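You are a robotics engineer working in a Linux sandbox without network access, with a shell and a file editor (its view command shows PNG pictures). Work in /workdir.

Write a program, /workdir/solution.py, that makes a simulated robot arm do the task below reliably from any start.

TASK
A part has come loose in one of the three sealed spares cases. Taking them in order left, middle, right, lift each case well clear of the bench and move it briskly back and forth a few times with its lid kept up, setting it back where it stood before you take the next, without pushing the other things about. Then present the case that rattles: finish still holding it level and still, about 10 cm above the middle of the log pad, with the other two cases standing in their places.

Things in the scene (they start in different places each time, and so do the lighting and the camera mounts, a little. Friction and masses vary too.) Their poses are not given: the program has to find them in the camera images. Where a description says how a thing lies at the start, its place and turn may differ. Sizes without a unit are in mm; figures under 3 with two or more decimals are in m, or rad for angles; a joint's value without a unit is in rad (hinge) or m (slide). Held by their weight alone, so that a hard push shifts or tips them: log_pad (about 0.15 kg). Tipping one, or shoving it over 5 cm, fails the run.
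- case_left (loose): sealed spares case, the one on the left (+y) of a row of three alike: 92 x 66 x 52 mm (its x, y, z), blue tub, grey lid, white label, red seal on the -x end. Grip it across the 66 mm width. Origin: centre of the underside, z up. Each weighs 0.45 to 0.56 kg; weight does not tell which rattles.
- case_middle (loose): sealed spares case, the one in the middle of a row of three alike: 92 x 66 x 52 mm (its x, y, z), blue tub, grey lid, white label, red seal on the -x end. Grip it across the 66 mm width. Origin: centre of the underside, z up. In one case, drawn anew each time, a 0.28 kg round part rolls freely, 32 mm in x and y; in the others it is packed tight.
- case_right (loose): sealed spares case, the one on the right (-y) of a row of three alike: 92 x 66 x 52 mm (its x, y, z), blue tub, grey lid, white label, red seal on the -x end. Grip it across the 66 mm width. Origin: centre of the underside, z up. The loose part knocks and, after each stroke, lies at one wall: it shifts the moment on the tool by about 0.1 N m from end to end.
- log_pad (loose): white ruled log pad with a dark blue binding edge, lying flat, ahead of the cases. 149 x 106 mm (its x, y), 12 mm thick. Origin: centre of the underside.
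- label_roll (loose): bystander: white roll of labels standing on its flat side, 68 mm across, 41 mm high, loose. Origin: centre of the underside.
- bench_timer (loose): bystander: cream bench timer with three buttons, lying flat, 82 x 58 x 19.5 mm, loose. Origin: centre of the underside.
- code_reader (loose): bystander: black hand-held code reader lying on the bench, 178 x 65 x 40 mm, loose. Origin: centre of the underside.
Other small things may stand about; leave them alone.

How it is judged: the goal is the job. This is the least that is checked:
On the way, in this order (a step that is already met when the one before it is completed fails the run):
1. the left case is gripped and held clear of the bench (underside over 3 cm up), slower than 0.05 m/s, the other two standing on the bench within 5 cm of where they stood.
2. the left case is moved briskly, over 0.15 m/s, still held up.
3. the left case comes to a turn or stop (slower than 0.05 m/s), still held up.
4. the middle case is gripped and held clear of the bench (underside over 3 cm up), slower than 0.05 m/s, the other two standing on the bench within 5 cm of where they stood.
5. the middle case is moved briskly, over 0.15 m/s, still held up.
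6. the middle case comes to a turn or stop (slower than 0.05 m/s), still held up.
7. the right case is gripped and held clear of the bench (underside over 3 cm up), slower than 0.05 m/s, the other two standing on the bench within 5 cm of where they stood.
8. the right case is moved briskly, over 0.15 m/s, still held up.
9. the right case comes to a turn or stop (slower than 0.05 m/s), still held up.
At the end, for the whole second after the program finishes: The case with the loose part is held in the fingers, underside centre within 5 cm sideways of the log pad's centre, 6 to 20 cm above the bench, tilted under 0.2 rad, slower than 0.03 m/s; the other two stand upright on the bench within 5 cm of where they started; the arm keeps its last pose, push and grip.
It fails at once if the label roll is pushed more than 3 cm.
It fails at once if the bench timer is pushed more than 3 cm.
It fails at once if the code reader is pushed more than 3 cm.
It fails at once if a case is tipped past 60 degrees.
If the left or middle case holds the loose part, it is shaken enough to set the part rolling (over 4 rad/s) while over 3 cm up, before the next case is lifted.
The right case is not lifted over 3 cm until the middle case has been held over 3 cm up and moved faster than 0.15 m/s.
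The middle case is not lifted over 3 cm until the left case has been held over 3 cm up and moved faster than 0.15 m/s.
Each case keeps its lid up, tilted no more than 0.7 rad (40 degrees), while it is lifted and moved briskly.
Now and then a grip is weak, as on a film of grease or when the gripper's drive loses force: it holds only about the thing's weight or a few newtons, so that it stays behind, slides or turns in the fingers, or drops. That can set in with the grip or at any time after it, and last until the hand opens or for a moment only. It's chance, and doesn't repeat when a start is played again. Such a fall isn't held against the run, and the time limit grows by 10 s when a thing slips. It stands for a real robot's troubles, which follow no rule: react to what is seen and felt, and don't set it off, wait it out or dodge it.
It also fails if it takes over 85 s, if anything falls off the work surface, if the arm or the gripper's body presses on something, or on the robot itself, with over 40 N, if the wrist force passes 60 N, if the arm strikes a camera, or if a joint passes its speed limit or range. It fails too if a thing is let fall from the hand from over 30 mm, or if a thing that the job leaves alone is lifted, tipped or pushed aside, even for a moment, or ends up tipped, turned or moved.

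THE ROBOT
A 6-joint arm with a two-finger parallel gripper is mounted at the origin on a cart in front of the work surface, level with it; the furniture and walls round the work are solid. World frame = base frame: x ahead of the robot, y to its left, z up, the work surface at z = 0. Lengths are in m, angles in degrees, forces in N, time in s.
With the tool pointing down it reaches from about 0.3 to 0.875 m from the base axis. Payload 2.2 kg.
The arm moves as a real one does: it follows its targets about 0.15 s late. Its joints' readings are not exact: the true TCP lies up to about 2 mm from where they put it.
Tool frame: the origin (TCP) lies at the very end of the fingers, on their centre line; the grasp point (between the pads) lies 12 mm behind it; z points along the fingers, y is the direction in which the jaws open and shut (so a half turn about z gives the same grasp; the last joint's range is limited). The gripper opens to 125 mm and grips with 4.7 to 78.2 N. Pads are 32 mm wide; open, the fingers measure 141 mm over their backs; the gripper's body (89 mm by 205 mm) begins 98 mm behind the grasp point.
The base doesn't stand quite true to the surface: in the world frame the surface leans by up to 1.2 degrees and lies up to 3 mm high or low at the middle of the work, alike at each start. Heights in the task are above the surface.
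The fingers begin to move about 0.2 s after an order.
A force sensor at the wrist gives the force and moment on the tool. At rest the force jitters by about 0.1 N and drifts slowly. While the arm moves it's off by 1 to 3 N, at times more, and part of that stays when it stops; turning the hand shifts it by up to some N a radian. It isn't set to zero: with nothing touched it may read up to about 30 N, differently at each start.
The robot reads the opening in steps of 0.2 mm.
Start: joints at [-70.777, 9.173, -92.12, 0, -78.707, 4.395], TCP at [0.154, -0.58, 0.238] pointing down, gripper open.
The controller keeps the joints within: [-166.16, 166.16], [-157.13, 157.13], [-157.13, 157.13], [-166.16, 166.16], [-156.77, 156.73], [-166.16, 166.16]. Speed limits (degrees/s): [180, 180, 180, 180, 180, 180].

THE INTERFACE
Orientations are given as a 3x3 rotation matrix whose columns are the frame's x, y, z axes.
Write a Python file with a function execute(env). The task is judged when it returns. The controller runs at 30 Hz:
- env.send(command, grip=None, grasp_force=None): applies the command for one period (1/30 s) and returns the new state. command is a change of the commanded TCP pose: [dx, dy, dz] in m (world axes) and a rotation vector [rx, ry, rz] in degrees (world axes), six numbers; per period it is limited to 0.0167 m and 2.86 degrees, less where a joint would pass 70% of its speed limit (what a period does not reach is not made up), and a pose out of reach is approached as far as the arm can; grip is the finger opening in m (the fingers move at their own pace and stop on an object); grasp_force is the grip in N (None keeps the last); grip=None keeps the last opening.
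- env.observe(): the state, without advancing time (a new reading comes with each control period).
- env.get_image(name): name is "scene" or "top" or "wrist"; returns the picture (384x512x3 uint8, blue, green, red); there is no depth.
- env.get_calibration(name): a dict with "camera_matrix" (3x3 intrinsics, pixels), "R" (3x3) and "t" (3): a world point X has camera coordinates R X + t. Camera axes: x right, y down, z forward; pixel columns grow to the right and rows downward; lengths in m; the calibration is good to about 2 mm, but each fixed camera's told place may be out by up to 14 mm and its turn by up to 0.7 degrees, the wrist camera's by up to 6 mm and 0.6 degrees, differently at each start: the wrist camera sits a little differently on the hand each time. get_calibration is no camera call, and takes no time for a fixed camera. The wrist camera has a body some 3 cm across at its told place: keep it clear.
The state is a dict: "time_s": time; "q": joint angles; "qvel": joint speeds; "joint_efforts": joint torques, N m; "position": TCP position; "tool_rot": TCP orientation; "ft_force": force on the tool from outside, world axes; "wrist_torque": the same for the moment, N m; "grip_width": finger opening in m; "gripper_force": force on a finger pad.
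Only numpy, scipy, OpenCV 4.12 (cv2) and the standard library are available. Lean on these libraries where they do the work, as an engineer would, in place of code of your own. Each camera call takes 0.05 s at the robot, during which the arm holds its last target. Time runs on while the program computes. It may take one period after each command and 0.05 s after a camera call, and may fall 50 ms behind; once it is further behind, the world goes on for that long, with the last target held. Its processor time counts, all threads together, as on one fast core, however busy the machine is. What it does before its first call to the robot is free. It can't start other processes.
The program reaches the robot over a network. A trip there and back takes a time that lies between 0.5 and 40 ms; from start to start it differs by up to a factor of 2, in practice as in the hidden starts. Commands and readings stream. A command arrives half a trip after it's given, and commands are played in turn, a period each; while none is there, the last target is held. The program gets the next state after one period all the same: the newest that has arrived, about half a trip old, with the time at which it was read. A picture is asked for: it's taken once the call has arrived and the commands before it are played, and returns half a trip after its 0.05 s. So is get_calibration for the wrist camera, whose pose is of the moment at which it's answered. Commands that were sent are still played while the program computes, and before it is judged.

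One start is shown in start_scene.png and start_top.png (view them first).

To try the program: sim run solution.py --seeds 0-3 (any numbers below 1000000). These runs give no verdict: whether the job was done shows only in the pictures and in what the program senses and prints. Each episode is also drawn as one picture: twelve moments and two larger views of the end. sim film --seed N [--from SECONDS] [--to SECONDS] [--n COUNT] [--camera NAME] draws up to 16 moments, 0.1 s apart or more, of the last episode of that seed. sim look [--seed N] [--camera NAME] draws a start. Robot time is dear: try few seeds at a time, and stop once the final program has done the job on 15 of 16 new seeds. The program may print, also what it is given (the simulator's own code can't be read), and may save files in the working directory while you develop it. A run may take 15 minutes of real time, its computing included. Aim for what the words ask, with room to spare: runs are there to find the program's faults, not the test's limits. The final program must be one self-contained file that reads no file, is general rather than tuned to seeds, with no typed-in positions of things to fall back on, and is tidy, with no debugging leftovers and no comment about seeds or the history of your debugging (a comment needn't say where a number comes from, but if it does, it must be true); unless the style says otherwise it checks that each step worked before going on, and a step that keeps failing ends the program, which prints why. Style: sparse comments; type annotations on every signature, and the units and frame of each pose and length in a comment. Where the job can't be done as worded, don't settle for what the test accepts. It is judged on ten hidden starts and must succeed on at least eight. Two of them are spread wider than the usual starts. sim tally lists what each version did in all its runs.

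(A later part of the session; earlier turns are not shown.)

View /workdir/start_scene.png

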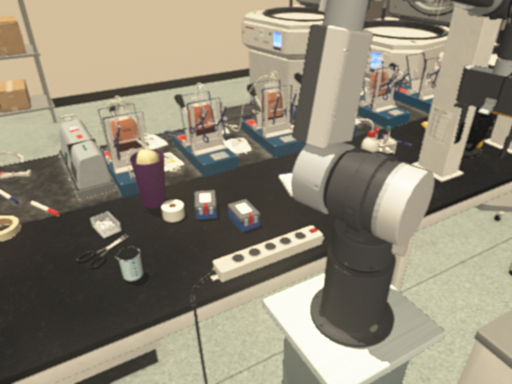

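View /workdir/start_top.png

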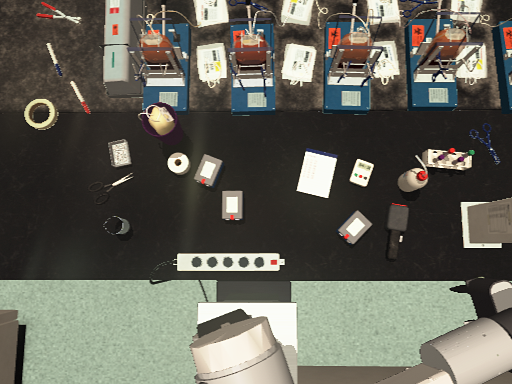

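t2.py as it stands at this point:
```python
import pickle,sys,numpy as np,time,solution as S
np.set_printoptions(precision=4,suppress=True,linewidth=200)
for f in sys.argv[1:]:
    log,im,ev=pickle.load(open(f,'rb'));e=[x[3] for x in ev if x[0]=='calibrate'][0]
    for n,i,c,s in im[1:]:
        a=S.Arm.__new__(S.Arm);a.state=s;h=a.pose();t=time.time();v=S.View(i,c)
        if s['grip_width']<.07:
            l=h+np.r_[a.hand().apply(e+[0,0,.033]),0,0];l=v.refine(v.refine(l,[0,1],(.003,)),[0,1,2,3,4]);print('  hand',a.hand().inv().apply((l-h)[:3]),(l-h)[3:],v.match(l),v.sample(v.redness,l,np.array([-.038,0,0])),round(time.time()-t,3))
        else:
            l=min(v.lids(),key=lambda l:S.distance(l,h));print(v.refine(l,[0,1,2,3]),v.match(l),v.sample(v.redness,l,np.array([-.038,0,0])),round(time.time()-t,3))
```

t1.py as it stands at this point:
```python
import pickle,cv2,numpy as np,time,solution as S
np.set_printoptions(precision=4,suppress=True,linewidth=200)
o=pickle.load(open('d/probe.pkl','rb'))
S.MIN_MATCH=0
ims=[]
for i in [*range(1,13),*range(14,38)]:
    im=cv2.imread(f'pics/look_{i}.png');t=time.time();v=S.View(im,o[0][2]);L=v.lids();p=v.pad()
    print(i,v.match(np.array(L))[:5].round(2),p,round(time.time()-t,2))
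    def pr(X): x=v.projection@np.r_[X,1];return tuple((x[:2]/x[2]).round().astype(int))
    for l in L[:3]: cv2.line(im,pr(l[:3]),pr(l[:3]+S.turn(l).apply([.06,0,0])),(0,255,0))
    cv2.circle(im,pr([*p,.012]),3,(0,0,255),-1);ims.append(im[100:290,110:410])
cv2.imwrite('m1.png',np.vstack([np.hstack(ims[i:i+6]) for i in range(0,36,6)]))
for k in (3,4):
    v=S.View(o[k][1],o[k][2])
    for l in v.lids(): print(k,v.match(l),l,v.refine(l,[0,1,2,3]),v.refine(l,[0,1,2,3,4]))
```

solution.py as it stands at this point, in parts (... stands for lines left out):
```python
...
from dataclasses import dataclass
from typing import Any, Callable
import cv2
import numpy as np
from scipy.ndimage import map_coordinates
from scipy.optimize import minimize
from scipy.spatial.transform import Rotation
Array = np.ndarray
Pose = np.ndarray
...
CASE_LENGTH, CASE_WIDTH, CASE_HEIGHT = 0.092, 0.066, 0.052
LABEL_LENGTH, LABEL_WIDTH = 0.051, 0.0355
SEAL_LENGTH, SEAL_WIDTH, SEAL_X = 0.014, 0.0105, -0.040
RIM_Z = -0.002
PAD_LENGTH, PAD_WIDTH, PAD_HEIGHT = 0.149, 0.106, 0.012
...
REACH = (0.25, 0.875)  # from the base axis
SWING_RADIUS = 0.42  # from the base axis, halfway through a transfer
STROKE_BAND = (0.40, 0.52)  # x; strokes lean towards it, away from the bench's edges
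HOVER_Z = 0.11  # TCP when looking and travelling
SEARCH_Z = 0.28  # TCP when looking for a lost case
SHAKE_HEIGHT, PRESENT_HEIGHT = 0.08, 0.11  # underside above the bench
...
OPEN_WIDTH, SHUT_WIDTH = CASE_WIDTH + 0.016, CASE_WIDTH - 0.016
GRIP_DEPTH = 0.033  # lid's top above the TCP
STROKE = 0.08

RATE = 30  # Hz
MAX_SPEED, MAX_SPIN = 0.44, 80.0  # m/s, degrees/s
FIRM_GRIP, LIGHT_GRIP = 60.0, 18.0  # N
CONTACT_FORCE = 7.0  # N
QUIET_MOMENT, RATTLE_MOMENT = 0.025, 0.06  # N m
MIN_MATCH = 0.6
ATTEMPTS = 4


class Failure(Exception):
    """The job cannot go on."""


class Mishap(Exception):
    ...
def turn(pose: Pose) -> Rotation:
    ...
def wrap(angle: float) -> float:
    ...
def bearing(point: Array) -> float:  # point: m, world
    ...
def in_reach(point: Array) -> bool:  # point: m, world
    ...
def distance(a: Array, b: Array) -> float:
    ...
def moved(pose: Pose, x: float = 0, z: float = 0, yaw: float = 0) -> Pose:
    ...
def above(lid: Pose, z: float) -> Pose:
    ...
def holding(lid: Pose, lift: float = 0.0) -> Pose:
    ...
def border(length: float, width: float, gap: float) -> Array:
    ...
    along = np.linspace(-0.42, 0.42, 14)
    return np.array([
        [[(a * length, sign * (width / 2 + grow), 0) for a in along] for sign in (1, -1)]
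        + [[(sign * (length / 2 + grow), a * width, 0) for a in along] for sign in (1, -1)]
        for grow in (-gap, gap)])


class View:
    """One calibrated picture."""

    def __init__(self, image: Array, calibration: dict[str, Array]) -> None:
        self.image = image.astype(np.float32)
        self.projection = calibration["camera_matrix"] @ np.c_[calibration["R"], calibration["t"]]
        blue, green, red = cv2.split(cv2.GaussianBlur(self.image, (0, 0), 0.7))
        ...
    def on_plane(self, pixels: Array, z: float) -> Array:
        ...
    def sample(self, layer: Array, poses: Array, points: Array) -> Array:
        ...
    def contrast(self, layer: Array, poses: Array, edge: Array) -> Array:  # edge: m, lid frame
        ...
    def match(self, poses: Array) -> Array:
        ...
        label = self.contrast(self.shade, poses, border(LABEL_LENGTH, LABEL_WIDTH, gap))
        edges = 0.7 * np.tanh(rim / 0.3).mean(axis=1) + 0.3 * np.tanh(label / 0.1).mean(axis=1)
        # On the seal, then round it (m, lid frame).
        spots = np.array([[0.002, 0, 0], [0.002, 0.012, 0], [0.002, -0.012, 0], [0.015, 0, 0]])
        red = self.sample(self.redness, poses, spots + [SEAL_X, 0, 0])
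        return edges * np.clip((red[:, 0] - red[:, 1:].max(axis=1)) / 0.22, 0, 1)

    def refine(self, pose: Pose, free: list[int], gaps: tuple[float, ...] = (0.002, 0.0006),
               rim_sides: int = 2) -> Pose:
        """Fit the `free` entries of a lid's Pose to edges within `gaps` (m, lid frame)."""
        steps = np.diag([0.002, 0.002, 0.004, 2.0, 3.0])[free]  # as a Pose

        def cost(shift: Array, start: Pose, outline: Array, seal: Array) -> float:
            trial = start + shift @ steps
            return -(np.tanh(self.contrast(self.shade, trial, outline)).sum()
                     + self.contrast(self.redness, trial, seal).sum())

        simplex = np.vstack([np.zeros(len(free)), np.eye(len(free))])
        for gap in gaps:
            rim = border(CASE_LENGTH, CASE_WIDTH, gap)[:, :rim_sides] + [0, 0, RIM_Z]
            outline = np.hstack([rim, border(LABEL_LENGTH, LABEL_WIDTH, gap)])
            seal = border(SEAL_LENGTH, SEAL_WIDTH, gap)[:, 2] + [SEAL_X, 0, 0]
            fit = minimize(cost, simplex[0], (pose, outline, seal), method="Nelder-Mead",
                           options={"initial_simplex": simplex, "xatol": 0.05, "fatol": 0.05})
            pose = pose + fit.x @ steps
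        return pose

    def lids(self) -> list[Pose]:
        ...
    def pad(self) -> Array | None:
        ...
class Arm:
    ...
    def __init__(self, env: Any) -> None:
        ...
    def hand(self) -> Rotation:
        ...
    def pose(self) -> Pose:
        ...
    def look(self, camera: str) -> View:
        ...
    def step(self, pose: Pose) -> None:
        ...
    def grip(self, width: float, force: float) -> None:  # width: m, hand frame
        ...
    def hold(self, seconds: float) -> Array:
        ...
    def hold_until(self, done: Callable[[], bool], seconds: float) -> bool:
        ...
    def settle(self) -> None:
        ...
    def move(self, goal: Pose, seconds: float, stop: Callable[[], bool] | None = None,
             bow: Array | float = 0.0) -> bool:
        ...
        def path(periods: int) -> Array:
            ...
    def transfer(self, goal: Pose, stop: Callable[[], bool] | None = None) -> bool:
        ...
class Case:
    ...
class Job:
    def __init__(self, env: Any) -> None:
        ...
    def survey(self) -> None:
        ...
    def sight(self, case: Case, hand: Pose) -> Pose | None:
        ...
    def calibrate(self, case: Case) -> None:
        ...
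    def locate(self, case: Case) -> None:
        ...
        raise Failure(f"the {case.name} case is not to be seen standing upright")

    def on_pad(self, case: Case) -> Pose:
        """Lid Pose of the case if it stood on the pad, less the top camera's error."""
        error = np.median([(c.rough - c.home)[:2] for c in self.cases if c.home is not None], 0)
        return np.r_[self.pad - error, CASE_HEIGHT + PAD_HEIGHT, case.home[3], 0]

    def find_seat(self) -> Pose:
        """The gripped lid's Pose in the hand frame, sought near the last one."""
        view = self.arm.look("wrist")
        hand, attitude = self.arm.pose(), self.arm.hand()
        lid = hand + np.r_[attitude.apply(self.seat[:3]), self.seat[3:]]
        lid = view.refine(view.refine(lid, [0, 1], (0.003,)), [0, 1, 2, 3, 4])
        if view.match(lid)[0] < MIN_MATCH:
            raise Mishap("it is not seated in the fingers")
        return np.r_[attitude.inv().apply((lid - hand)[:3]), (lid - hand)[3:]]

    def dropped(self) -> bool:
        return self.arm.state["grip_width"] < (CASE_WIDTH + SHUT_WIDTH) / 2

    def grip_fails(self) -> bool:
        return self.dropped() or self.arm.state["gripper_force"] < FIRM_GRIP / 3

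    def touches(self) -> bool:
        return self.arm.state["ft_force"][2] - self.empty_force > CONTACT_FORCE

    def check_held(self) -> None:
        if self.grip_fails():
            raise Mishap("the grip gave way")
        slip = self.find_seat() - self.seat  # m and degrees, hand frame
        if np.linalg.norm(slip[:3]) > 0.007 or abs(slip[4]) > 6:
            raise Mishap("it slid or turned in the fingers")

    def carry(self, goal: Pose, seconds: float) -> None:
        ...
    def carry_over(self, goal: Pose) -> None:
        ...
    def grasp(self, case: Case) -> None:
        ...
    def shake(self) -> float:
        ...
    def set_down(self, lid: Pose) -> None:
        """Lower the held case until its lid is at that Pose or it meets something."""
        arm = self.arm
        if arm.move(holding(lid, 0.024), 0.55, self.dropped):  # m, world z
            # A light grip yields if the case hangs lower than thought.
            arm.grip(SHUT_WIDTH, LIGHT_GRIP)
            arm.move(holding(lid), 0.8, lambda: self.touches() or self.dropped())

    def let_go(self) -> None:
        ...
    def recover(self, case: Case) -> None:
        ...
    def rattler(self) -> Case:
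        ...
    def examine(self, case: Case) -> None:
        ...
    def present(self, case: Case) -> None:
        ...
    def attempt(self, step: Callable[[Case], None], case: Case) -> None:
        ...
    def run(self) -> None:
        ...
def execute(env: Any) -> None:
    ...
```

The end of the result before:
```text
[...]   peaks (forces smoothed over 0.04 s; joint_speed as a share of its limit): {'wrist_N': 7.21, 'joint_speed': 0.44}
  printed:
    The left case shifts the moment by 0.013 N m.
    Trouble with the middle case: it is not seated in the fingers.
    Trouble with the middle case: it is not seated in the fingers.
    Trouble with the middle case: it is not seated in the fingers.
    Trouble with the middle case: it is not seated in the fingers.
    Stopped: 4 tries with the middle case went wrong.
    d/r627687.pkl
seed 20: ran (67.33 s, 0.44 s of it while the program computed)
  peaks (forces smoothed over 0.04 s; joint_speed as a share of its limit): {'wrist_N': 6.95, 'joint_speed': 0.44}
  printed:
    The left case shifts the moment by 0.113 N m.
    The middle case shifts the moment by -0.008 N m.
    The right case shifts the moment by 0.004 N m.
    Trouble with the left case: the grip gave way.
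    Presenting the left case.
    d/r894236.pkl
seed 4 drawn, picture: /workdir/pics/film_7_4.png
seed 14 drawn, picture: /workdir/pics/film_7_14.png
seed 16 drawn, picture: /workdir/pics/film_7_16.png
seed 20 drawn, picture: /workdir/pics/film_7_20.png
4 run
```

```bash
cd /workdir; python3 show.py d/r575576.pkl 1 0 36; echo; python3 show.py d/r995334.pkl 2 0 30;echo; python3 show.py d/r627687.pkl 3 20 45;echo; python3 show.py d/r894236.pkl 4 50 70
```

View /workdir/p1.png

View /workdir/p2.png

View /workdir/i3.png

View /workdir/p4.png

View /workdir/pics/film_7_4.png

```text
sight       0.28  4.58 [  0.5495   0.3087   0.0442 -15.801    0.    ]
sight       4.58  6.81 [  0.5485   0.3056   0.042  -15.5826   0.    ]
calibrate   0.28  6.81 [ 0.0016 -0.0017 -0.0089]
sight       6.81  7.54 [  0.5473   0.3075   0.0514 -15.5569   0.    ]
find_seat  10.24 10.24 [ 0.0013 -0.0013  0.0246  0.0387  0.5407]
grasp       6.81 10.24 None
find_seat  11.88 11.88 [ 0.001  -0.0014  0.0243  0.0115 -0.0742]
carry_over 10.24 11.88 None
find_seat  13.14 13.14 [ 0.0013 -0.0013  0.0247  0.1266  0.0655]
find_seat  14.11 14.11 [ 0.0013 -0.0015  0.0242  0.3993  0.2073]
find_seat  15.07 15.07 [-0.0008 -0.0014  0.0199  0.2976 -2.0366]
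find_seat  16.04 16.04 [-0.0009 -0.0015  0.0197  0.4923 -1.8722]
find_seat  17.01 17.01 [-0.0009 -0.0015  0.0196  0.2711 -1.929 ]
find_seat  17.98 17.98 [-0.0009 -0.0015  0.0196  0.4542 -1.9368]
shake      11.88 18.71 0.07334304444126011
set_down   18.71 20.11 None
let_go     20.11 21.21 None
sight      21.21 21.64 [  0.5471   0.3087   0.0512 -15.1565   0.    ]
sight      21.64 23.44 [ 0.4287  0.0061  0.0529 14.5179  0.    ]
find_seat  26.19 26.19 [ 0.0017 -0.0011  0.0255 -0.0082  0.5611]
grasp      21.64 26.19 None
find_seat  27.82 27.82 [ 0.0016 -0.0012  0.0253  0.1195  0.5319]
carry_over 26.19 27.82 None
find_seat  29.09 29.09 [ 0.0017 -0.0012  0.0254  0.0504  0.2909]
find_seat  30.06 30.06 [ 0.0017 -0.001   0.0254 -0.1919  0.3505]
find_seat  31.02 31.02 [ 0.0016 -0.0012  0.0254  0.0076  0.7699]
find_seat  31.99 31.99 [ 0.0016 -0.0012  0.0251  0.2501  0.5604]
find_seat  32.96 32.96 [ 0.0016 -0.0012  0.0251  0.0203  0.7348]
find_seat  33.92 33.92 [ 0.0016 -0.0012  0.0253  0.2795  0.6556]
shake      27.82 34.66 0.009420836810912145

sight       0.28  4.35 [ 0.2974  0.3072  0.0447 31.0529  0.    ]
sight       4.35  6.58 [ 0.2999  0.3037  0.0461 31.107   0.    ]
calibrate   0.28  6.58 [-0.002  -0.0023 -0.0066]
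sight       6.58  7.37 [ 0.3004  0.3068  0.0526 30.8653  0.    ]
find_seat  10.06 10.06 [-0.0024 -0.0022  0.0275  0.1113 -0.3564]
grasp       6.58 10.06 None
find_seat  11.68 11.68 [-0.0024 -0.0021  0.0275 -0.6025 -0.1407]
carry_over 10.06 11.68 None
find_seat  12.94 12.94 [-0.0024 -0.0025  0.0245  0.026   0.5239]
find_seat  13.90 13.90 [-0.0026 -0.0026  0.024   0.175   0.7229]
find_seat  14.86 14.86 [-0.0025 -0.0026  0.0243 -0.0075  0.5578]
find_seat  15.82 15.82 [-0.0003 -0.0024  0.0255 -0.9121  5.6756]
shake      11.68 15.82 Mishap('it slid or turned in the fingers')
set_down   15.97 17.38 None
let_go     17.38 18.44 None
recover    15.82 18.44 None
sight      18.44 18.88 [ 0.3008  0.3074  0.0529 30.439   0.    ]
find_seat  21.57 21.57 [-0.003  -0.0024  0.0264  0.172   0.599 ]
grasp      18.44 21.57 None
find_seat  23.26 23.26 [-0.003  -0.0025  0.0264  0.5768  0.4211]
carry_over 21.57 23.26 None
find_seat  24.52 24.52 [-0.0028 -0.0024  0.027   0.196   0.2141]
find_seat  25.48 25.48 [-0.003  -0.0025  0.0264  0.6148  0.503 ]
find_seat  26.43 26.43 [-0.0027 -0.0023  0.027   0.0433  0.2551]
find_seat  27.39 27.39 [-0.0019 -0.0019  0.0289 -0.4211 -1.0385]
find_seat  28.35 28.35 [-0.0028 -0.0023  0.0269  0.1806  0.2966]
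find_seat  29.31 29.31 [-0.003  -0.0025  0.0265  0.5733  0.3315]

let_go     19.94 21.04 None
sight      21.04 21.48 [0.5133 0.1417 0.0536 5.4117 0.    ]
sight      21.48 22.84 [ 0.4634  0.0398  0.0537 -3.9987  0.    ]
find_seat  25.61 25.61 [-0.0045 -0.0004  0.0312 -0.2105  1.1049]
grasp      21.48 25.61 None
find_seat  27.26 27.26 [-0.0041 -0.0003  0.0319 -0.1048  0.417 ]
carry_over 25.61 27.26 None
find_seat  28.54 28.54 [-0.004  -0.0003  0.0321 -0.0738  0.4604]
find_seat  29.52 29.52 Mishap('it is not seated in the fingers')
shake      27.26 29.52 Mishap('it is not seated in the fingers')
set_down   30.14 31.54 None
let_go     31.54 32.64 None
recover    29.52 32.64 None
sight      32.64 33.08 [ 0.4634  0.0401  0.0533 -4.1303  0.    ]
find_seat  35.79 35.79 [-0.004  -0.0003  0.0323 -0.1198  0.4541]
grasp      32.64 35.79 None
find_seat  37.48 37.48 [-0.0039 -0.0003  0.0323 -0.196   0.2554]
carry_over 35.79 37.48 None
find_seat  38.76 38.76 [-0.0036 -0.0002  0.0331 -0.0006 -0.1144]
find_seat  39.74 39.74 Mishap('it is not seated in the fingers')
shake      37.48 39.74 Mishap('it is not seated in the fingers')
set_down   40.36 41.76 None
let_go     41.76 42.86 None
recover    39.74 42.86 None
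sight      42.86 43.29 [ 0.4636  0.0408  0.0539 -4.1102  0.    ]

set_down   49.31 50.71 None
let_go     50.71 51.74 None
sight      51.74 52.17 [ 0.4587 -0.2901  0.0575 28.5402  0.    ]
sight      52.17 54.28 [ 0.5418  0.1371  0.0537 10.952   0.    ]
find_seat  56.97 56.97 [-0.0005 -0.0012  0.0318  0.0563  0.6622]
grasp      52.17 56.97 None
carry_over 56.97 57.08 Mishap('the grip gave way')
present    52.17 57.08 Mishap('the grip gave way')
set_down   57.15 58.55 None
let_go     58.55 59.62 None
recover    57.08 59.62 None
sight      59.62 60.05 [ 0.5433  0.1379  0.0528 11.0243  0.    ]
find_seat  62.73 62.73 [-0.0002 -0.0012  0.0327 -0.0504  0.911 ]
grasp      59.62 62.73 None
find_seat  65.86 65.86 [-0.0012 -0.0016  0.0306 -0.444   2.168 ]
carry_over 62.73 65.86 None
present    59.62 65.86 None
```

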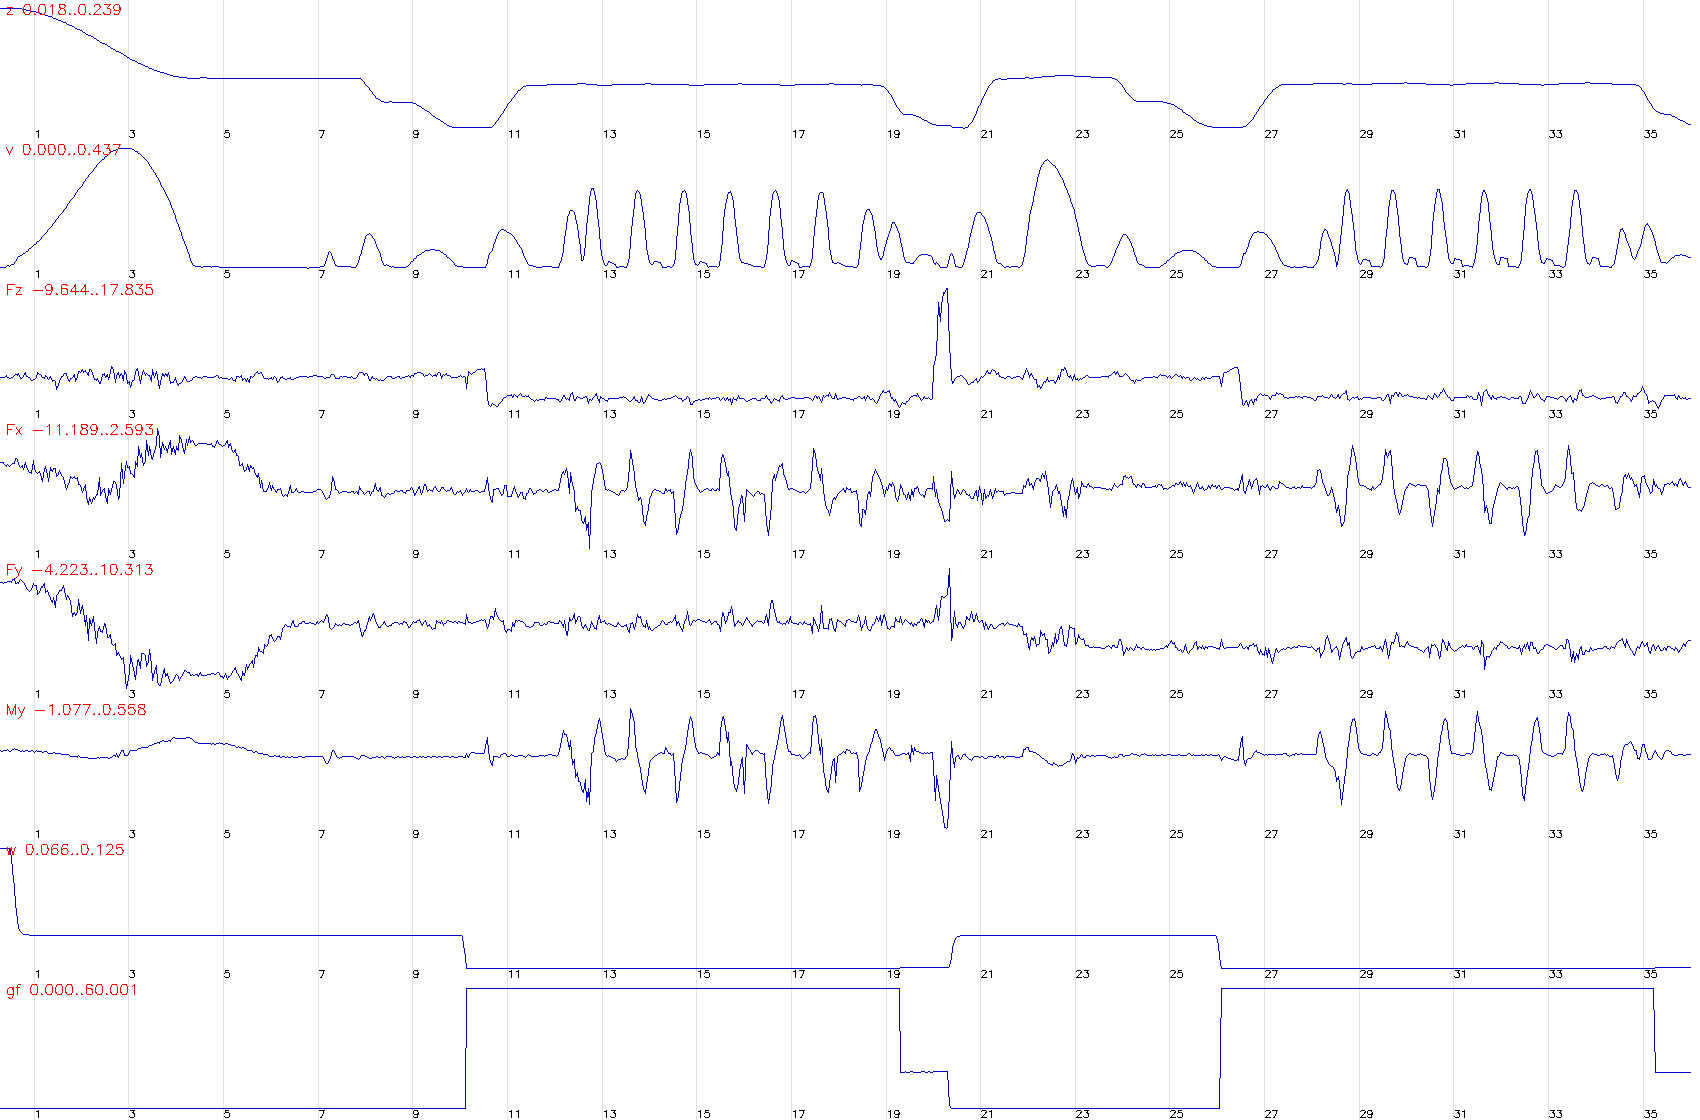

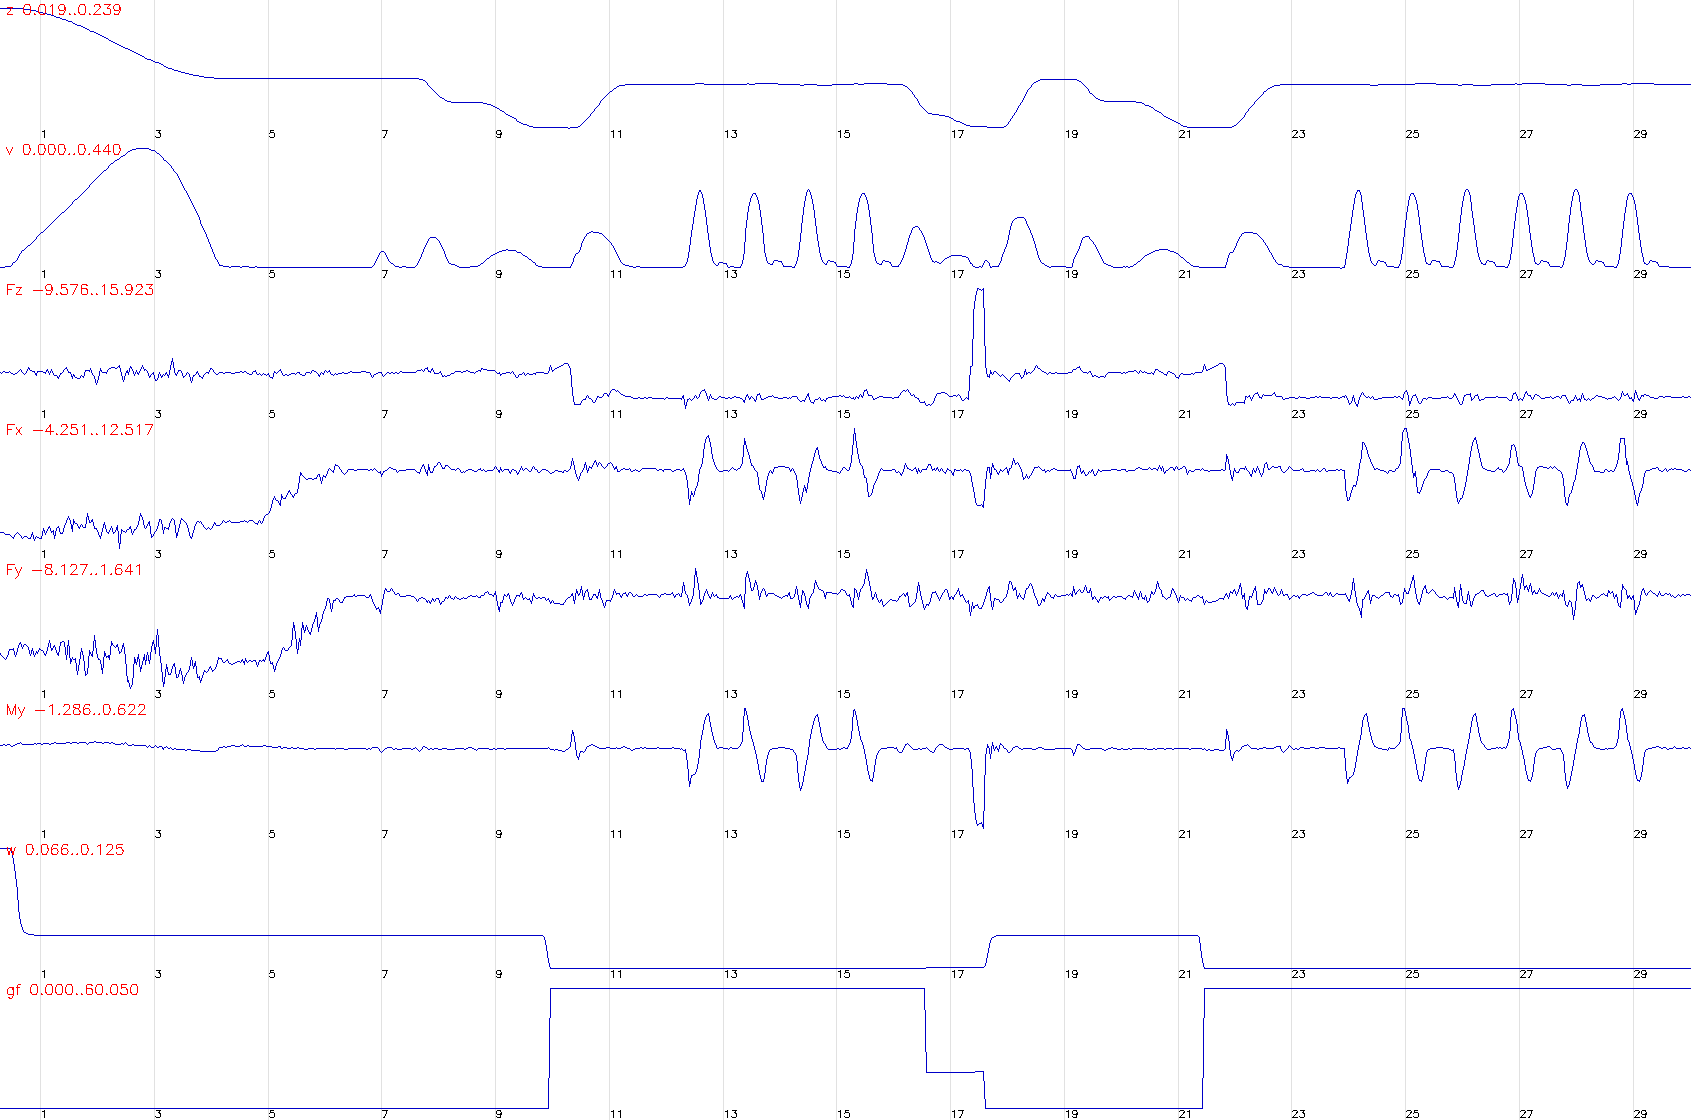

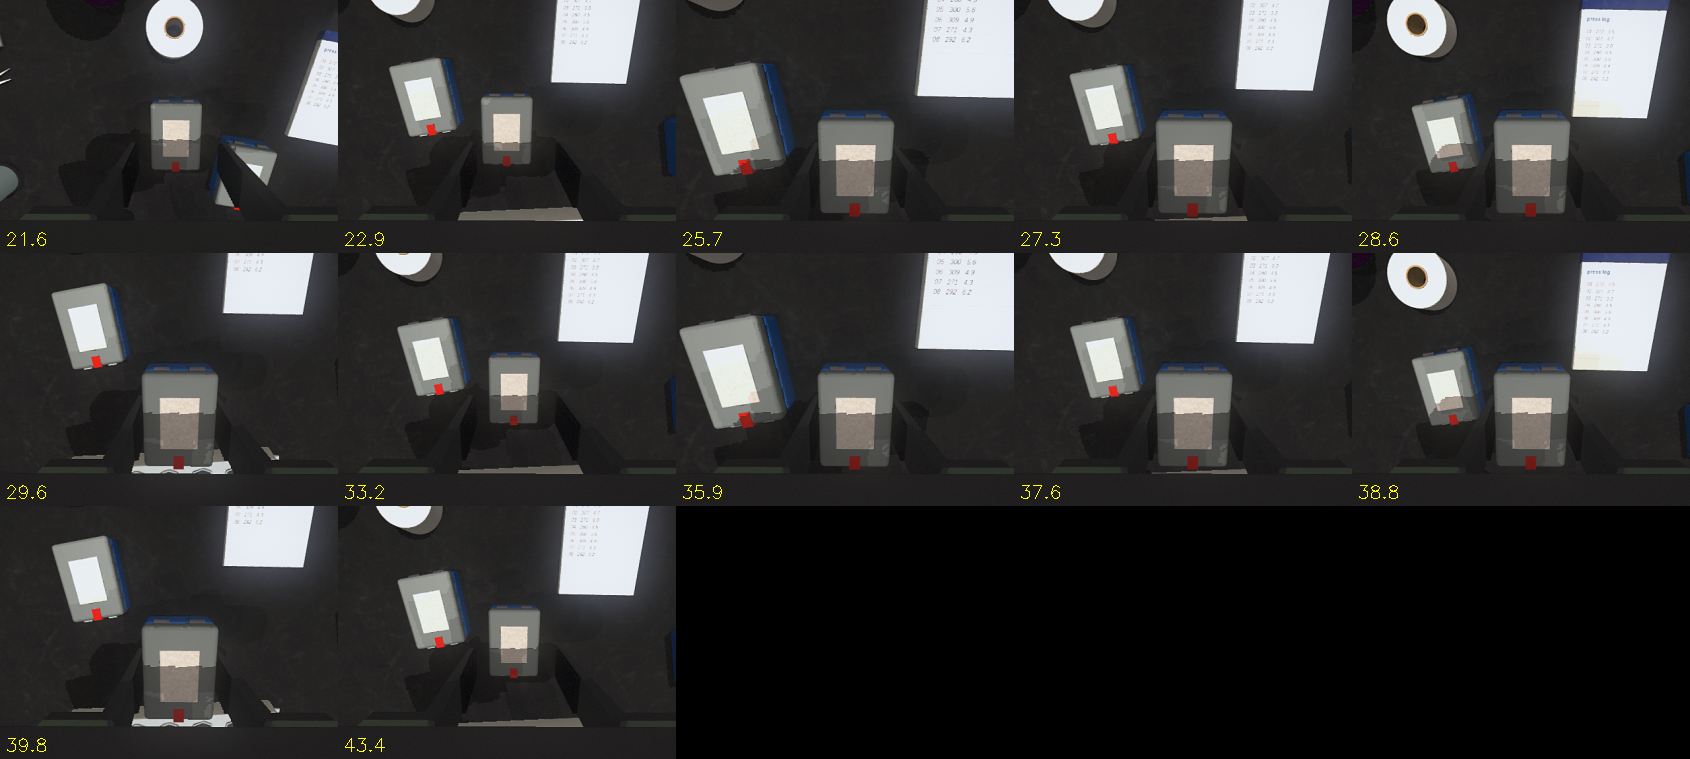

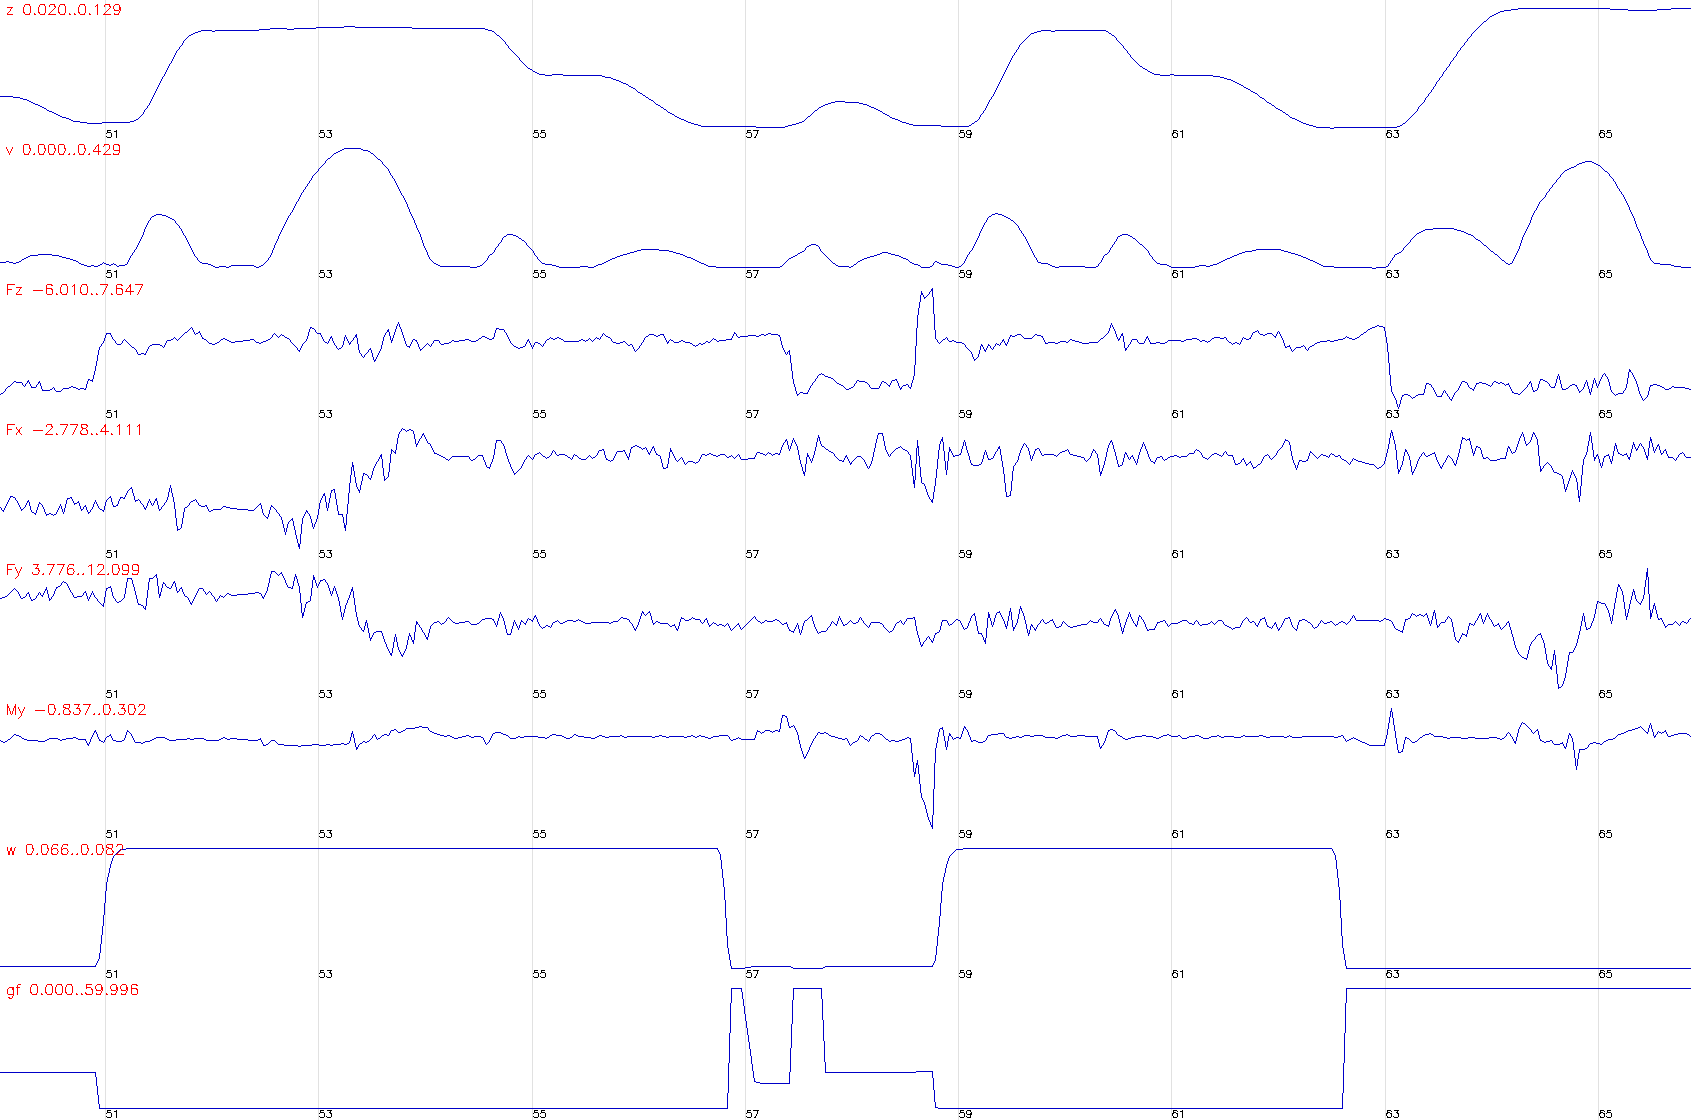

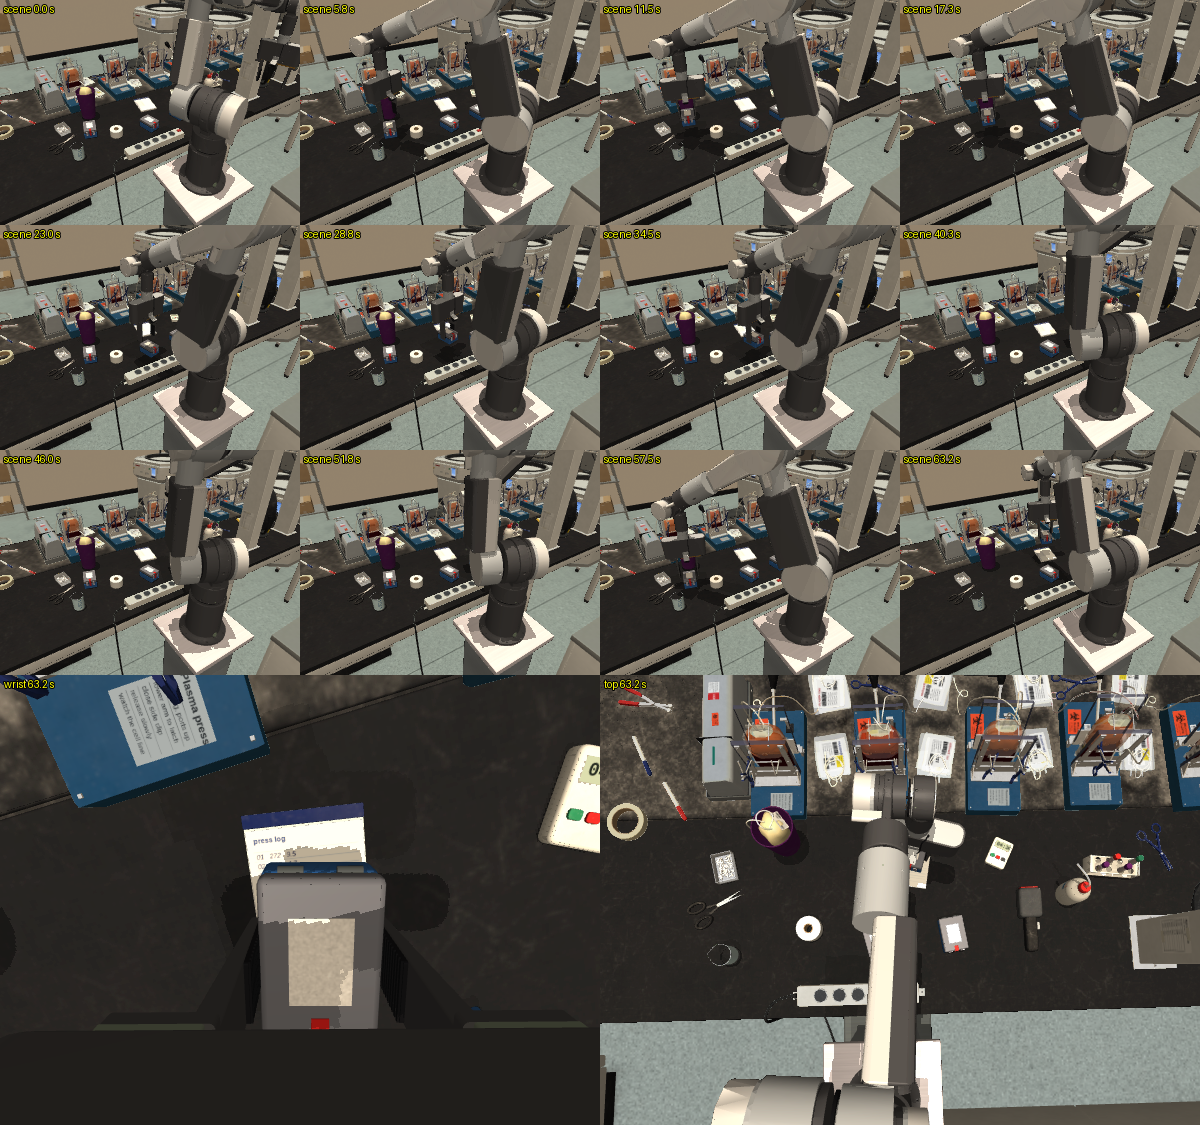

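```bash
cd /workdir; python3 - <<'E'
s=open('solution.py').read()
a=s.index('    def refine(');b=s.index('    def lids(')
s=s[:a]+'''    def agreement(self, poses: Array, edges: tuple[Array, Array, Array]) -> Array:
        """How well the lid's edges (m, lid frame) lie on the picture's at each Pose, up to 1."""
        rim, label, seal = edges
        steps = np.hstack([abs(self.contrast(self.shade, poses, rim)),
                           2 * self.contrast(self.shade, poses, label),
                           2 * self.contrast(self.redness, poses, seal)])
        return np.tanh(2 * steps).mean(axis=1)

    def refine(self, pose: Pose, free: list[int], gaps: tuple[float, ...] = (0.002, 0.0006),
               rim_sides: int = 2) -> Pose:
        """Fit the `free` entries of a lid's Pose to edges within `gaps` (m, lid frame)."""
        steps = np.diag([0.002, 0.002, 0.004, 2.0, 3.0])[free]  # as a Pose

        def cost(shift: Array, start: Pose, edges: tuple[Array, Array, Array]) -> float:
            return -self.agreement(start + shift @ steps, edges)[0]

        simplex = np.vstack([np.zeros(len(free)), np.eye(len(free))])
        for gap in gaps:
            fit = minimize(cost, simplex[0], (pose, lid_edges(gap, rim_sides)), "Nelder-Mead",
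                           options={"initial_simplex": simplex, "xatol": 0.05, "fatol": 1e-3})
            pose = pose + fit.x @ steps
        return pose

'''+s[b:]
s=s.replace('''class View:''','''def lid_edges(gap: float, rim_sides: int = 2) -> tuple[Array, Array, Array]:
    """Borders of the rim (long sides first), the label and the seal's end (m, lid frame)."""
    return (border(CASE_LENGTH, CASE_WIDTH, gap)[:, :rim_sides] + [0, 0, RIM_Z],
            border(LABEL_LENGTH, LABEL_WIDTH, gap),
            border(SEAL_LENGTH, SEAL_WIDTH, gap)[:, 2] + [SEAL_X, 0, 0])


class View:''')
a=s.index('    def find_seat(');b=s.index('    def dropped(')
s=s[:a]+'''    def find_seat(self) -> Pose:
        """The gripped lid's Pose in the hand frame, sought over the slips the jaws allow."""
        view = self.arm.look("wrist")
        hand, attitude = self.arm.pose(), self.arm.hand()
        seats = self.seat + [(x, 0, z, 0, pitch)  # m and degrees, hand frame
                             for x in np.linspace(-0.024, 0.024, 17)
                             for z in np.linspace(-0.024, 0, 5) for pitch in range(-24, 25, 8)]
        lids = hand + np.c_[attitude.apply(seats[:, :3]), seats[:, 3:]]
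        edges = lid_edges(0.0025)
        lid = view.refine(lids[view.agreement(lids, edges).argmax()], [0, 1, 2, 3, 4])
        if view.agreement(lid, edges)[0] < MIN_AGREEMENT:
            raise Mishap("it is not seated in the fingers")
        return np.r_[attitude.inv().apply((lid - hand)[:3]), (lid - hand)[3:]]

'''+s[b:]
s=s.replace("MIN_MATCH = 0.6\n","MIN_MATCH, MIN_AGREEMENT = 0.6, 0.35\n")
s=s.replace('''        if self.grip_fails():
            raise Mishap("the grip gave way")
        slip = self.find_seat() - self.seat  # m and degrees, hand frame
        if np.linalg.norm(slip[:3]) > 0.007 or abs(slip[4]) > 6:
            raise Mishap("it slid or turned in the fingers")
''','''        for _ in range(2):  # a second picture rules out a stray fit
            if self.grip_fails():
                raise Mishap("the grip gave way")
            slip = self.find_seat() - self.seat  # m and degrees, hand frame
            if np.linalg.norm(slip[:3]) < 0.007 and abs(slip[4]) < 3.5:
                return
        raise Mishap("it slid or turned in the fingers")
''')
s=s.replace('''        if arm.move(holding(lid, 0.024), 0.55, self.dropped):  # m, world z
''','''        near = holding(lid, 0.024)  # m, world
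        if arm.target[2] < near[2] or arm.move(near, 0.55, self.dropped):
''')
open('solution.py','w').write(s)
E
cat > t2.py <<'E'
import pickle,sys,numpy as np,time,solution as S
np.set_printoptions(precision=2,suppress=True,linewidth=200)
for f in sys.argv[1:]:
    log,im,ev=pickle.load(open(f,'rb'));e=[x[3] for x in ev if x[0]=='calibrate'][0]
    j=S.Job.__new__(S.Job);j.seat=None;print(f,end='');T=[]
    for n,i,c,s in im[1:]:
        a=S.Arm.__new__(S.Arm);a.state=s;h=a.pose();t=time.time();v=S.View(i,c);a.look=lambda n:v;j.arm=a
        if s['grip_width']<.07:
            first=j.seat is None
            if first: j.seat=np.r_[e+[0,0,.033],0,0]
            q=j.find_seat();d=q-j.seat;T.append(time.time()-t)
            if first: j.seat=q
            print(' %.1f/%.1f/%.2f'%(np.linalg.norm(d[:3])*1e3,d[4],v.agreement(h+np.r_[a.hand().apply(q[:3]),q[3:]],S.lid_edges(.0025))[0]),end='')
        else:
            j.seat=None;l=min(v.lids(),key=lambda l:S.distance(l,h));print('\n',v.refine(l,[0,1,2,3])[:4]*[1e3,1e3,1e3,1],v.match(l),end='')
    print('\n',np.mean(T))
E
python3 t2.py d/r*.pkl; python3 t1.py | cut -c1-35 | head -36 | paste - - -
cat > t3.py <<'E'
import pickle,sys,numpy as np
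np.set_printoptions(suppress=True,linewidth=200)
for f in sys.argv[1:]:
    log,im,ev=pickle.load(open(f,'rb'));t=np.array([s['time_s'] for s in log]);M=np.array([-s['wrist_torque']@s['tool_rot'][:,1] for s in log])
    for n,a,b,r in ev:
        if n=='shake' and isinstance(r,float):
            ts=[x[1] for x in ev if x[0]=='find_seat' and a<x[1]<b][:6]
            if len(ts)<6: continue
            P=np.array([np.interp(x+np.arange(-15,9)/30,t,M) for x in ts]);print('%6.3f'%r,(np.median(np.diff(P,axis=0)*np.array([-1,1,-1,1,-1])[:,None],0)*1000).astype(int))
E
python3 t3.py d/r*.pkl
```

```text
d/r269833.pkl
 [477.53 158.51  47.18 -14.96] [1.]
 [475.2  156.33  49.35 -15.1 ] [0.99]
 [475.35 156.59  49.26 -15.27] [1.] 3.1/-0.1/0.96 0.1/0.4/0.96 0.1/0.4/0.95
 [425.23 -54.91  51.95 -20.43] [1.] 2.1/-0.2/0.95 0.5/-0.1/0.94 0.9/-0.3/0.94
 [ 361.33 -299.78   54.42  -13.01] [0.88] 2.1/0.2/0.72 0.1/0.0/0.77 0.2/-0.1/0.77
 0.0301716857486301
d/r449628.pkl
 [565.17 204.15  49.48   3.13] [0.97]
 [570.37 201.03  49.59   2.67] [0.99]
 [570.75 200.98  50.09   2.77] [0.97] 1.3/-0.4/0.74 0.4/0.2/0.87 0.4/0.1/0.87
 [481.28 -51.04  50.67 -36.45] [0.99] 2.4/-0.3/0.94 0.3/0.3/0.94 0.3/-0.4/0.94
 [ 400.24 -227.09   52.79   -3.34] [0.99] 2.4/0.0/0.71
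 0.02972909382411412
d/r575576.pkl
 [549.43 308.41  43.44 -15.73] [0.98]
 [548.24 305.62  41.97 -15.59] [0.98]
 [548.3  305.38  42.29 -15.61] [0.98] 0.9/-0.0/0.94 0.1/-0.5/0.92 0.1/0.0/0.92 0.6/0.1/0.92 5.2/-2.2/0.93 5.0/-2.4/0.92 5.2/-2.2/0.93 4.9/-2.4/0.92
 [548.11 306.63  42.43 -15.1 ] [0.99]
 [430.58   4.75  43.92  14.5 ] [1.] 1.6/0.4/0.97 0.1/0.1/0.97 0.2/-0.1/0.98 0.6/-0.2/0.95 0.1/-0.2/0.98 0.7/-0.1/0.95 1.4/-0.0/0.98 0.5/-0.1/0.95
 [430.48   5.19  44.16  14.74] [0.99]
 [ 437.38 -202.63   47.46    9.39] [0.95] 0.8/0.5/0.75 0.4/-0.0/0.97 0.2/-0.2/0.98 0.5/-0.2/0.96 0.2/-0.2/0.98 0.5/-0.1/0.96 0.2/-0.3/0.98 0.7/-0.1/0.96
 [ 437.02 -202.31   47.06    9.56] [0.98]
 [548.28 306.58  42.7  -15.15] [0.98] 0.7/-0.1/0.94 0.4/-0.5/0.91
 0.0309448975783128
d/r627687.pkl
 [511.96 145.07  49.64   6.01] [0.85]
 [510.   139.9   51.49   5.6 ] [0.99]
 [509.48 139.81  51.88   5.52] [0.97] 1.2/0.4/0.96 0.0/0.1/0.95 0.3/-0.0/0.96 0.5/0.0/0.95 0.2/-0.1/0.96 0.5/0.0/0.95 0.2/0.2/0.96 0.4/-0.0/0.95
 [509.8  140.21  52.29   5.5 ] [0.97]
 [459.69  38.92  52.26  -4.05] [0.98] 1.1/0.2/0.96 0.1/0.1/0.95 0.1/0.2/0.95 0.3/-0.1/0.94
 [459.7   39.28  52.11  -4.13] [0.98] 1.2/0.1/0.96 0.3/-0.2/0.95 0.3/-0.2/0.95 0.1/-0.3/0.93
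 [459.49  39.91  51.73  -4.13] [0.98] 1.0/0.4/0.96 0.5/-0.3/0.96 0.3/-0.4/0.95 0.5/-0.5/0.94
 [459.61  40.4   51.76  -4.27] [0.98] 1.6/0.1/0.96 0.0/-0.0/0.95 0.3/-0.1/0.95 0.2/-0.2/0.94
 0.031785925229390465
d/r894236.pkl
 [539.92 136.82  51.01  11.04] [0.99]
 [541.6  135.63  53.25  11.08] [0.92]
 [541.69 135.63  54.02  11.07] [0.97] 1.8/0.0/0.97 0.1/0.1/0.97 0.2/0.1/0.96 0.3/1.2/0.77 0.1/0.3/0.97 0.2/0.8/0.76 0.1/0.1/0.96 0.2/0.2/0.77
 [541.54 135.69  53.11  10.98] [0.94]
 [439.46 -28.09  52.8    4.02] [0.98] 0.7/0.7/0.97 0.2/-0.0/0.96 0.1/0.2/0.97 0.2/0.2/0.95 0.2/0.1/0.97 0.3/0.2/0.95 0.2/0.0/0.97 0.3/0.1/0.95
 [439.35 -27.93  53.62   3.92] [0.98]
 [ 459.3  -291.72   57.42   28.43] [0.98] 1.1/1.0/0.96 0.1/-0.0/0.97 0.2/0.1/0.97 0.1/-0.2/0.94 0.2/-0.2/0.97 0.1/0.0/0.94 0.2/0.0/0.97 0.1/-0.0/0.94
 [ 459.22 -291.46   57.24   28.61] [0.99]
 [542.05 135.79  54.12  10.91] [0.97] 1.7/0.8/0.97
 [543.57 136.61  53.01  10.96] [0.97] 0.6/0.6/0.97 0.2/0.2/0.96
 0.031058523390028212
d/r995334.pkl
 [297.24 307.32  44.06  31.11] [0.96]
 [299.8  303.54  45.57  30.94] [0.94]
 [299.96 303.79  46.12  31.05] [0.93] 0.7/0.0/0.94 0.1/-0.3/0.94 2.6/0.7/0.94 3.2/0.9/0.94 2.7/0.8/0.94 3.0/0.7/0.94
 [300.42 304.45  46.49  30.82] [0.94] 1.0/0.2/0.94 0.1/-0.1/0.94 0.1/0.2/0.94 0.3/0.0/0.94 0.1/0.2/0.94 0.2/-0.1/0.94 0.1/0.2/0.94 0.3/0.0/0.94
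 [299.86 303.42  46.22  31.05] [0.92]
 [506.19  79.95  50.06 -24.94] [0.98] 1.5/0.2/0.96 1.0/-0.7/0.96 1.2/-0.5/0.96 0.8/-0.6/0.94 1.1/-0.6/0.96 0.9/-0.6/0.94 1.0/-0.6/0.96 0.9/-0.6/0.94
 [505.52  80.11  49.81 -24.91] [0.97]
 [ 456.39 -100.62   51.86   21.41] [0.96] 1.0/0.9/0.78 0.2/0.0/0.85 0.4/0.4/0.79 0.2/0.1/0.85 0.0/0.3/0.79 0.2/0.2/0.84 0.1/0.2/0.79 0.4/0.2/0.84 0.3/0.3/0.78
 0.03254622797812185
1 [0.99 0.99 0.94 0.3  0.22] [ 0.63	2 [1.   1.   1.   0.32 0.29] [0.674	3 [1.   0.99 0.97 0.31 0.25] [0.672
4 [0.95 0.92 0.92 0.32 0.24] [ 0.68	5 [0.99 0.97 0.96 0.35 0.24] [ 0.64	6 [0.95 0.9  0.89 0.39 0.28] [0.655
7 [0.98 0.98 0.97 0.31 0.31] [ 0.69	8 [1.   0.99 0.99 0.3  0.25] [0.588	9 [0.88 0.84 0.82 0.35 0.33] [0.636
10 [0.93 0.92 0.89 0.31 0.29] [ 0.6	11 [0.99 0.99 0.98 0.35 0.34] [ 0.6	12 [1.   1.   1.   0.31 0.13] [ 0.6
14 [1.   1.   1.   0.37 0.33] [0.67	15 [1.   0.99 0.98 0.34 0.31] [0.68	16 [1.   1.   0.99 0.31 0.25] [ 0.6
17 [0.93 0.88 0.87 0.32 0.25] [ 0.6	18 [0.99 0.98 0.98 0.36 0.33] [ 0.6	19 [1.   0.99 0.99 0.31 0.3 ] [ 0.6
20 [0.99 0.99 0.99 0.34 0.22] [0.67	21 [0.99 0.99 0.99 0.35 0.33] [0.55	22 [0.99 0.99 0.98 0.28 0.26] [ 0.6
23 [1.   1.   0.99 0.29 0.29] [ 0.6	24 [0.98 0.98 0.94 0.42 0.33] [ 0.6	25 [1.   1.   1.   0.42 0.29] [0.61
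26 [0.92 0.91 0.89 0.32 0.3 ] [ 0.5	27 [1.   1.   1.   0.28 0.25] [ 0.6	28 [1.   0.99 0.99 0.31 0.24] [ 0.5
29 [1.   0.99 0.99 0.33 0.28] [0.68	30 [0.99 0.99 0.99 0.34 0.25] [0.66	31 [1.   1.   0.99 0.39 0.34] [ 0.6
32 [1.   1.   1.   0.3  0.28] [ 0.6	33 [0.97 0.95 0.93 0.32 0.3 ] [ 0.6	34 [0.99 0.97 0.97 0.3  0.24] [0.65
35 [1.   1.   1.   0.28 0.26] [ 0.5	36 [0.99 0.98 0.98 0.31 0.25] [ 0.6	37 [0.99 0.99 0.99 0.28 0.21] [ 0.6
 0.073 [ 1169  1100   797   328    65  -125  -351  -620  -886 -1047  -840  -516  -197   -98  -419   -15    13    43    32    35    31    88   106    82]
 0.009 [1118 1102  844  587  183 -157 -446 -716 -941 -981 -826 -517 -231  -50  -27   14   11    8    8    6    2    0   -4   -8]
 0.014 [ 1276  1053   820   494   167  -134  -374  -664  -923 -1033  -831  -450  -241  -165   -38    20    14     8     1    -4     0    11    18    21]
 0.013 [ 1228  1163   918   592   274   -53  -348  -637  -919 -1076  -988  -700  -333   -20    83    91    74    56    38    21    11     9    13    13]
 0.113 [1022  974  702  404    7 -269 -513 -751 -937 -930 -761 -493 -183   17   53 -298 -181  -63   54   82  110  148   88   56]
-0.008 [1127 1082  743  490   99 -226 -522 -775 -988 -983 -752 -437 -167  -25  -19   11    6    0   -6   -1   -1  -21   -8   -7]
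 0.004 [ 1279  1030   737   462   106  -155  -452  -733 -1003 -1031  -738  -397  -199  -115   -56   -34   -29   -26   -25   -32   -21     8    32    20]
 0.008 [ 1285  1066   734   396   136  -176  -480  -794 -1030 -1069  -803  -397  -175   -89   -15     7    14    18    24    25     6    -3    -5     2]
 0.012 [ 1320  1082   664   372   179  -102  -488  -793 -1042 -1069  -843  -456  -134   -26   -22    15    13    10     6     5    11    17     7     6]
 0.080 [1141  906  620  314   44 -273 -504 -707 -879 -891 -648 -364 -213 -107  -21    3   30   57   79   89   89  134   79   37]
```

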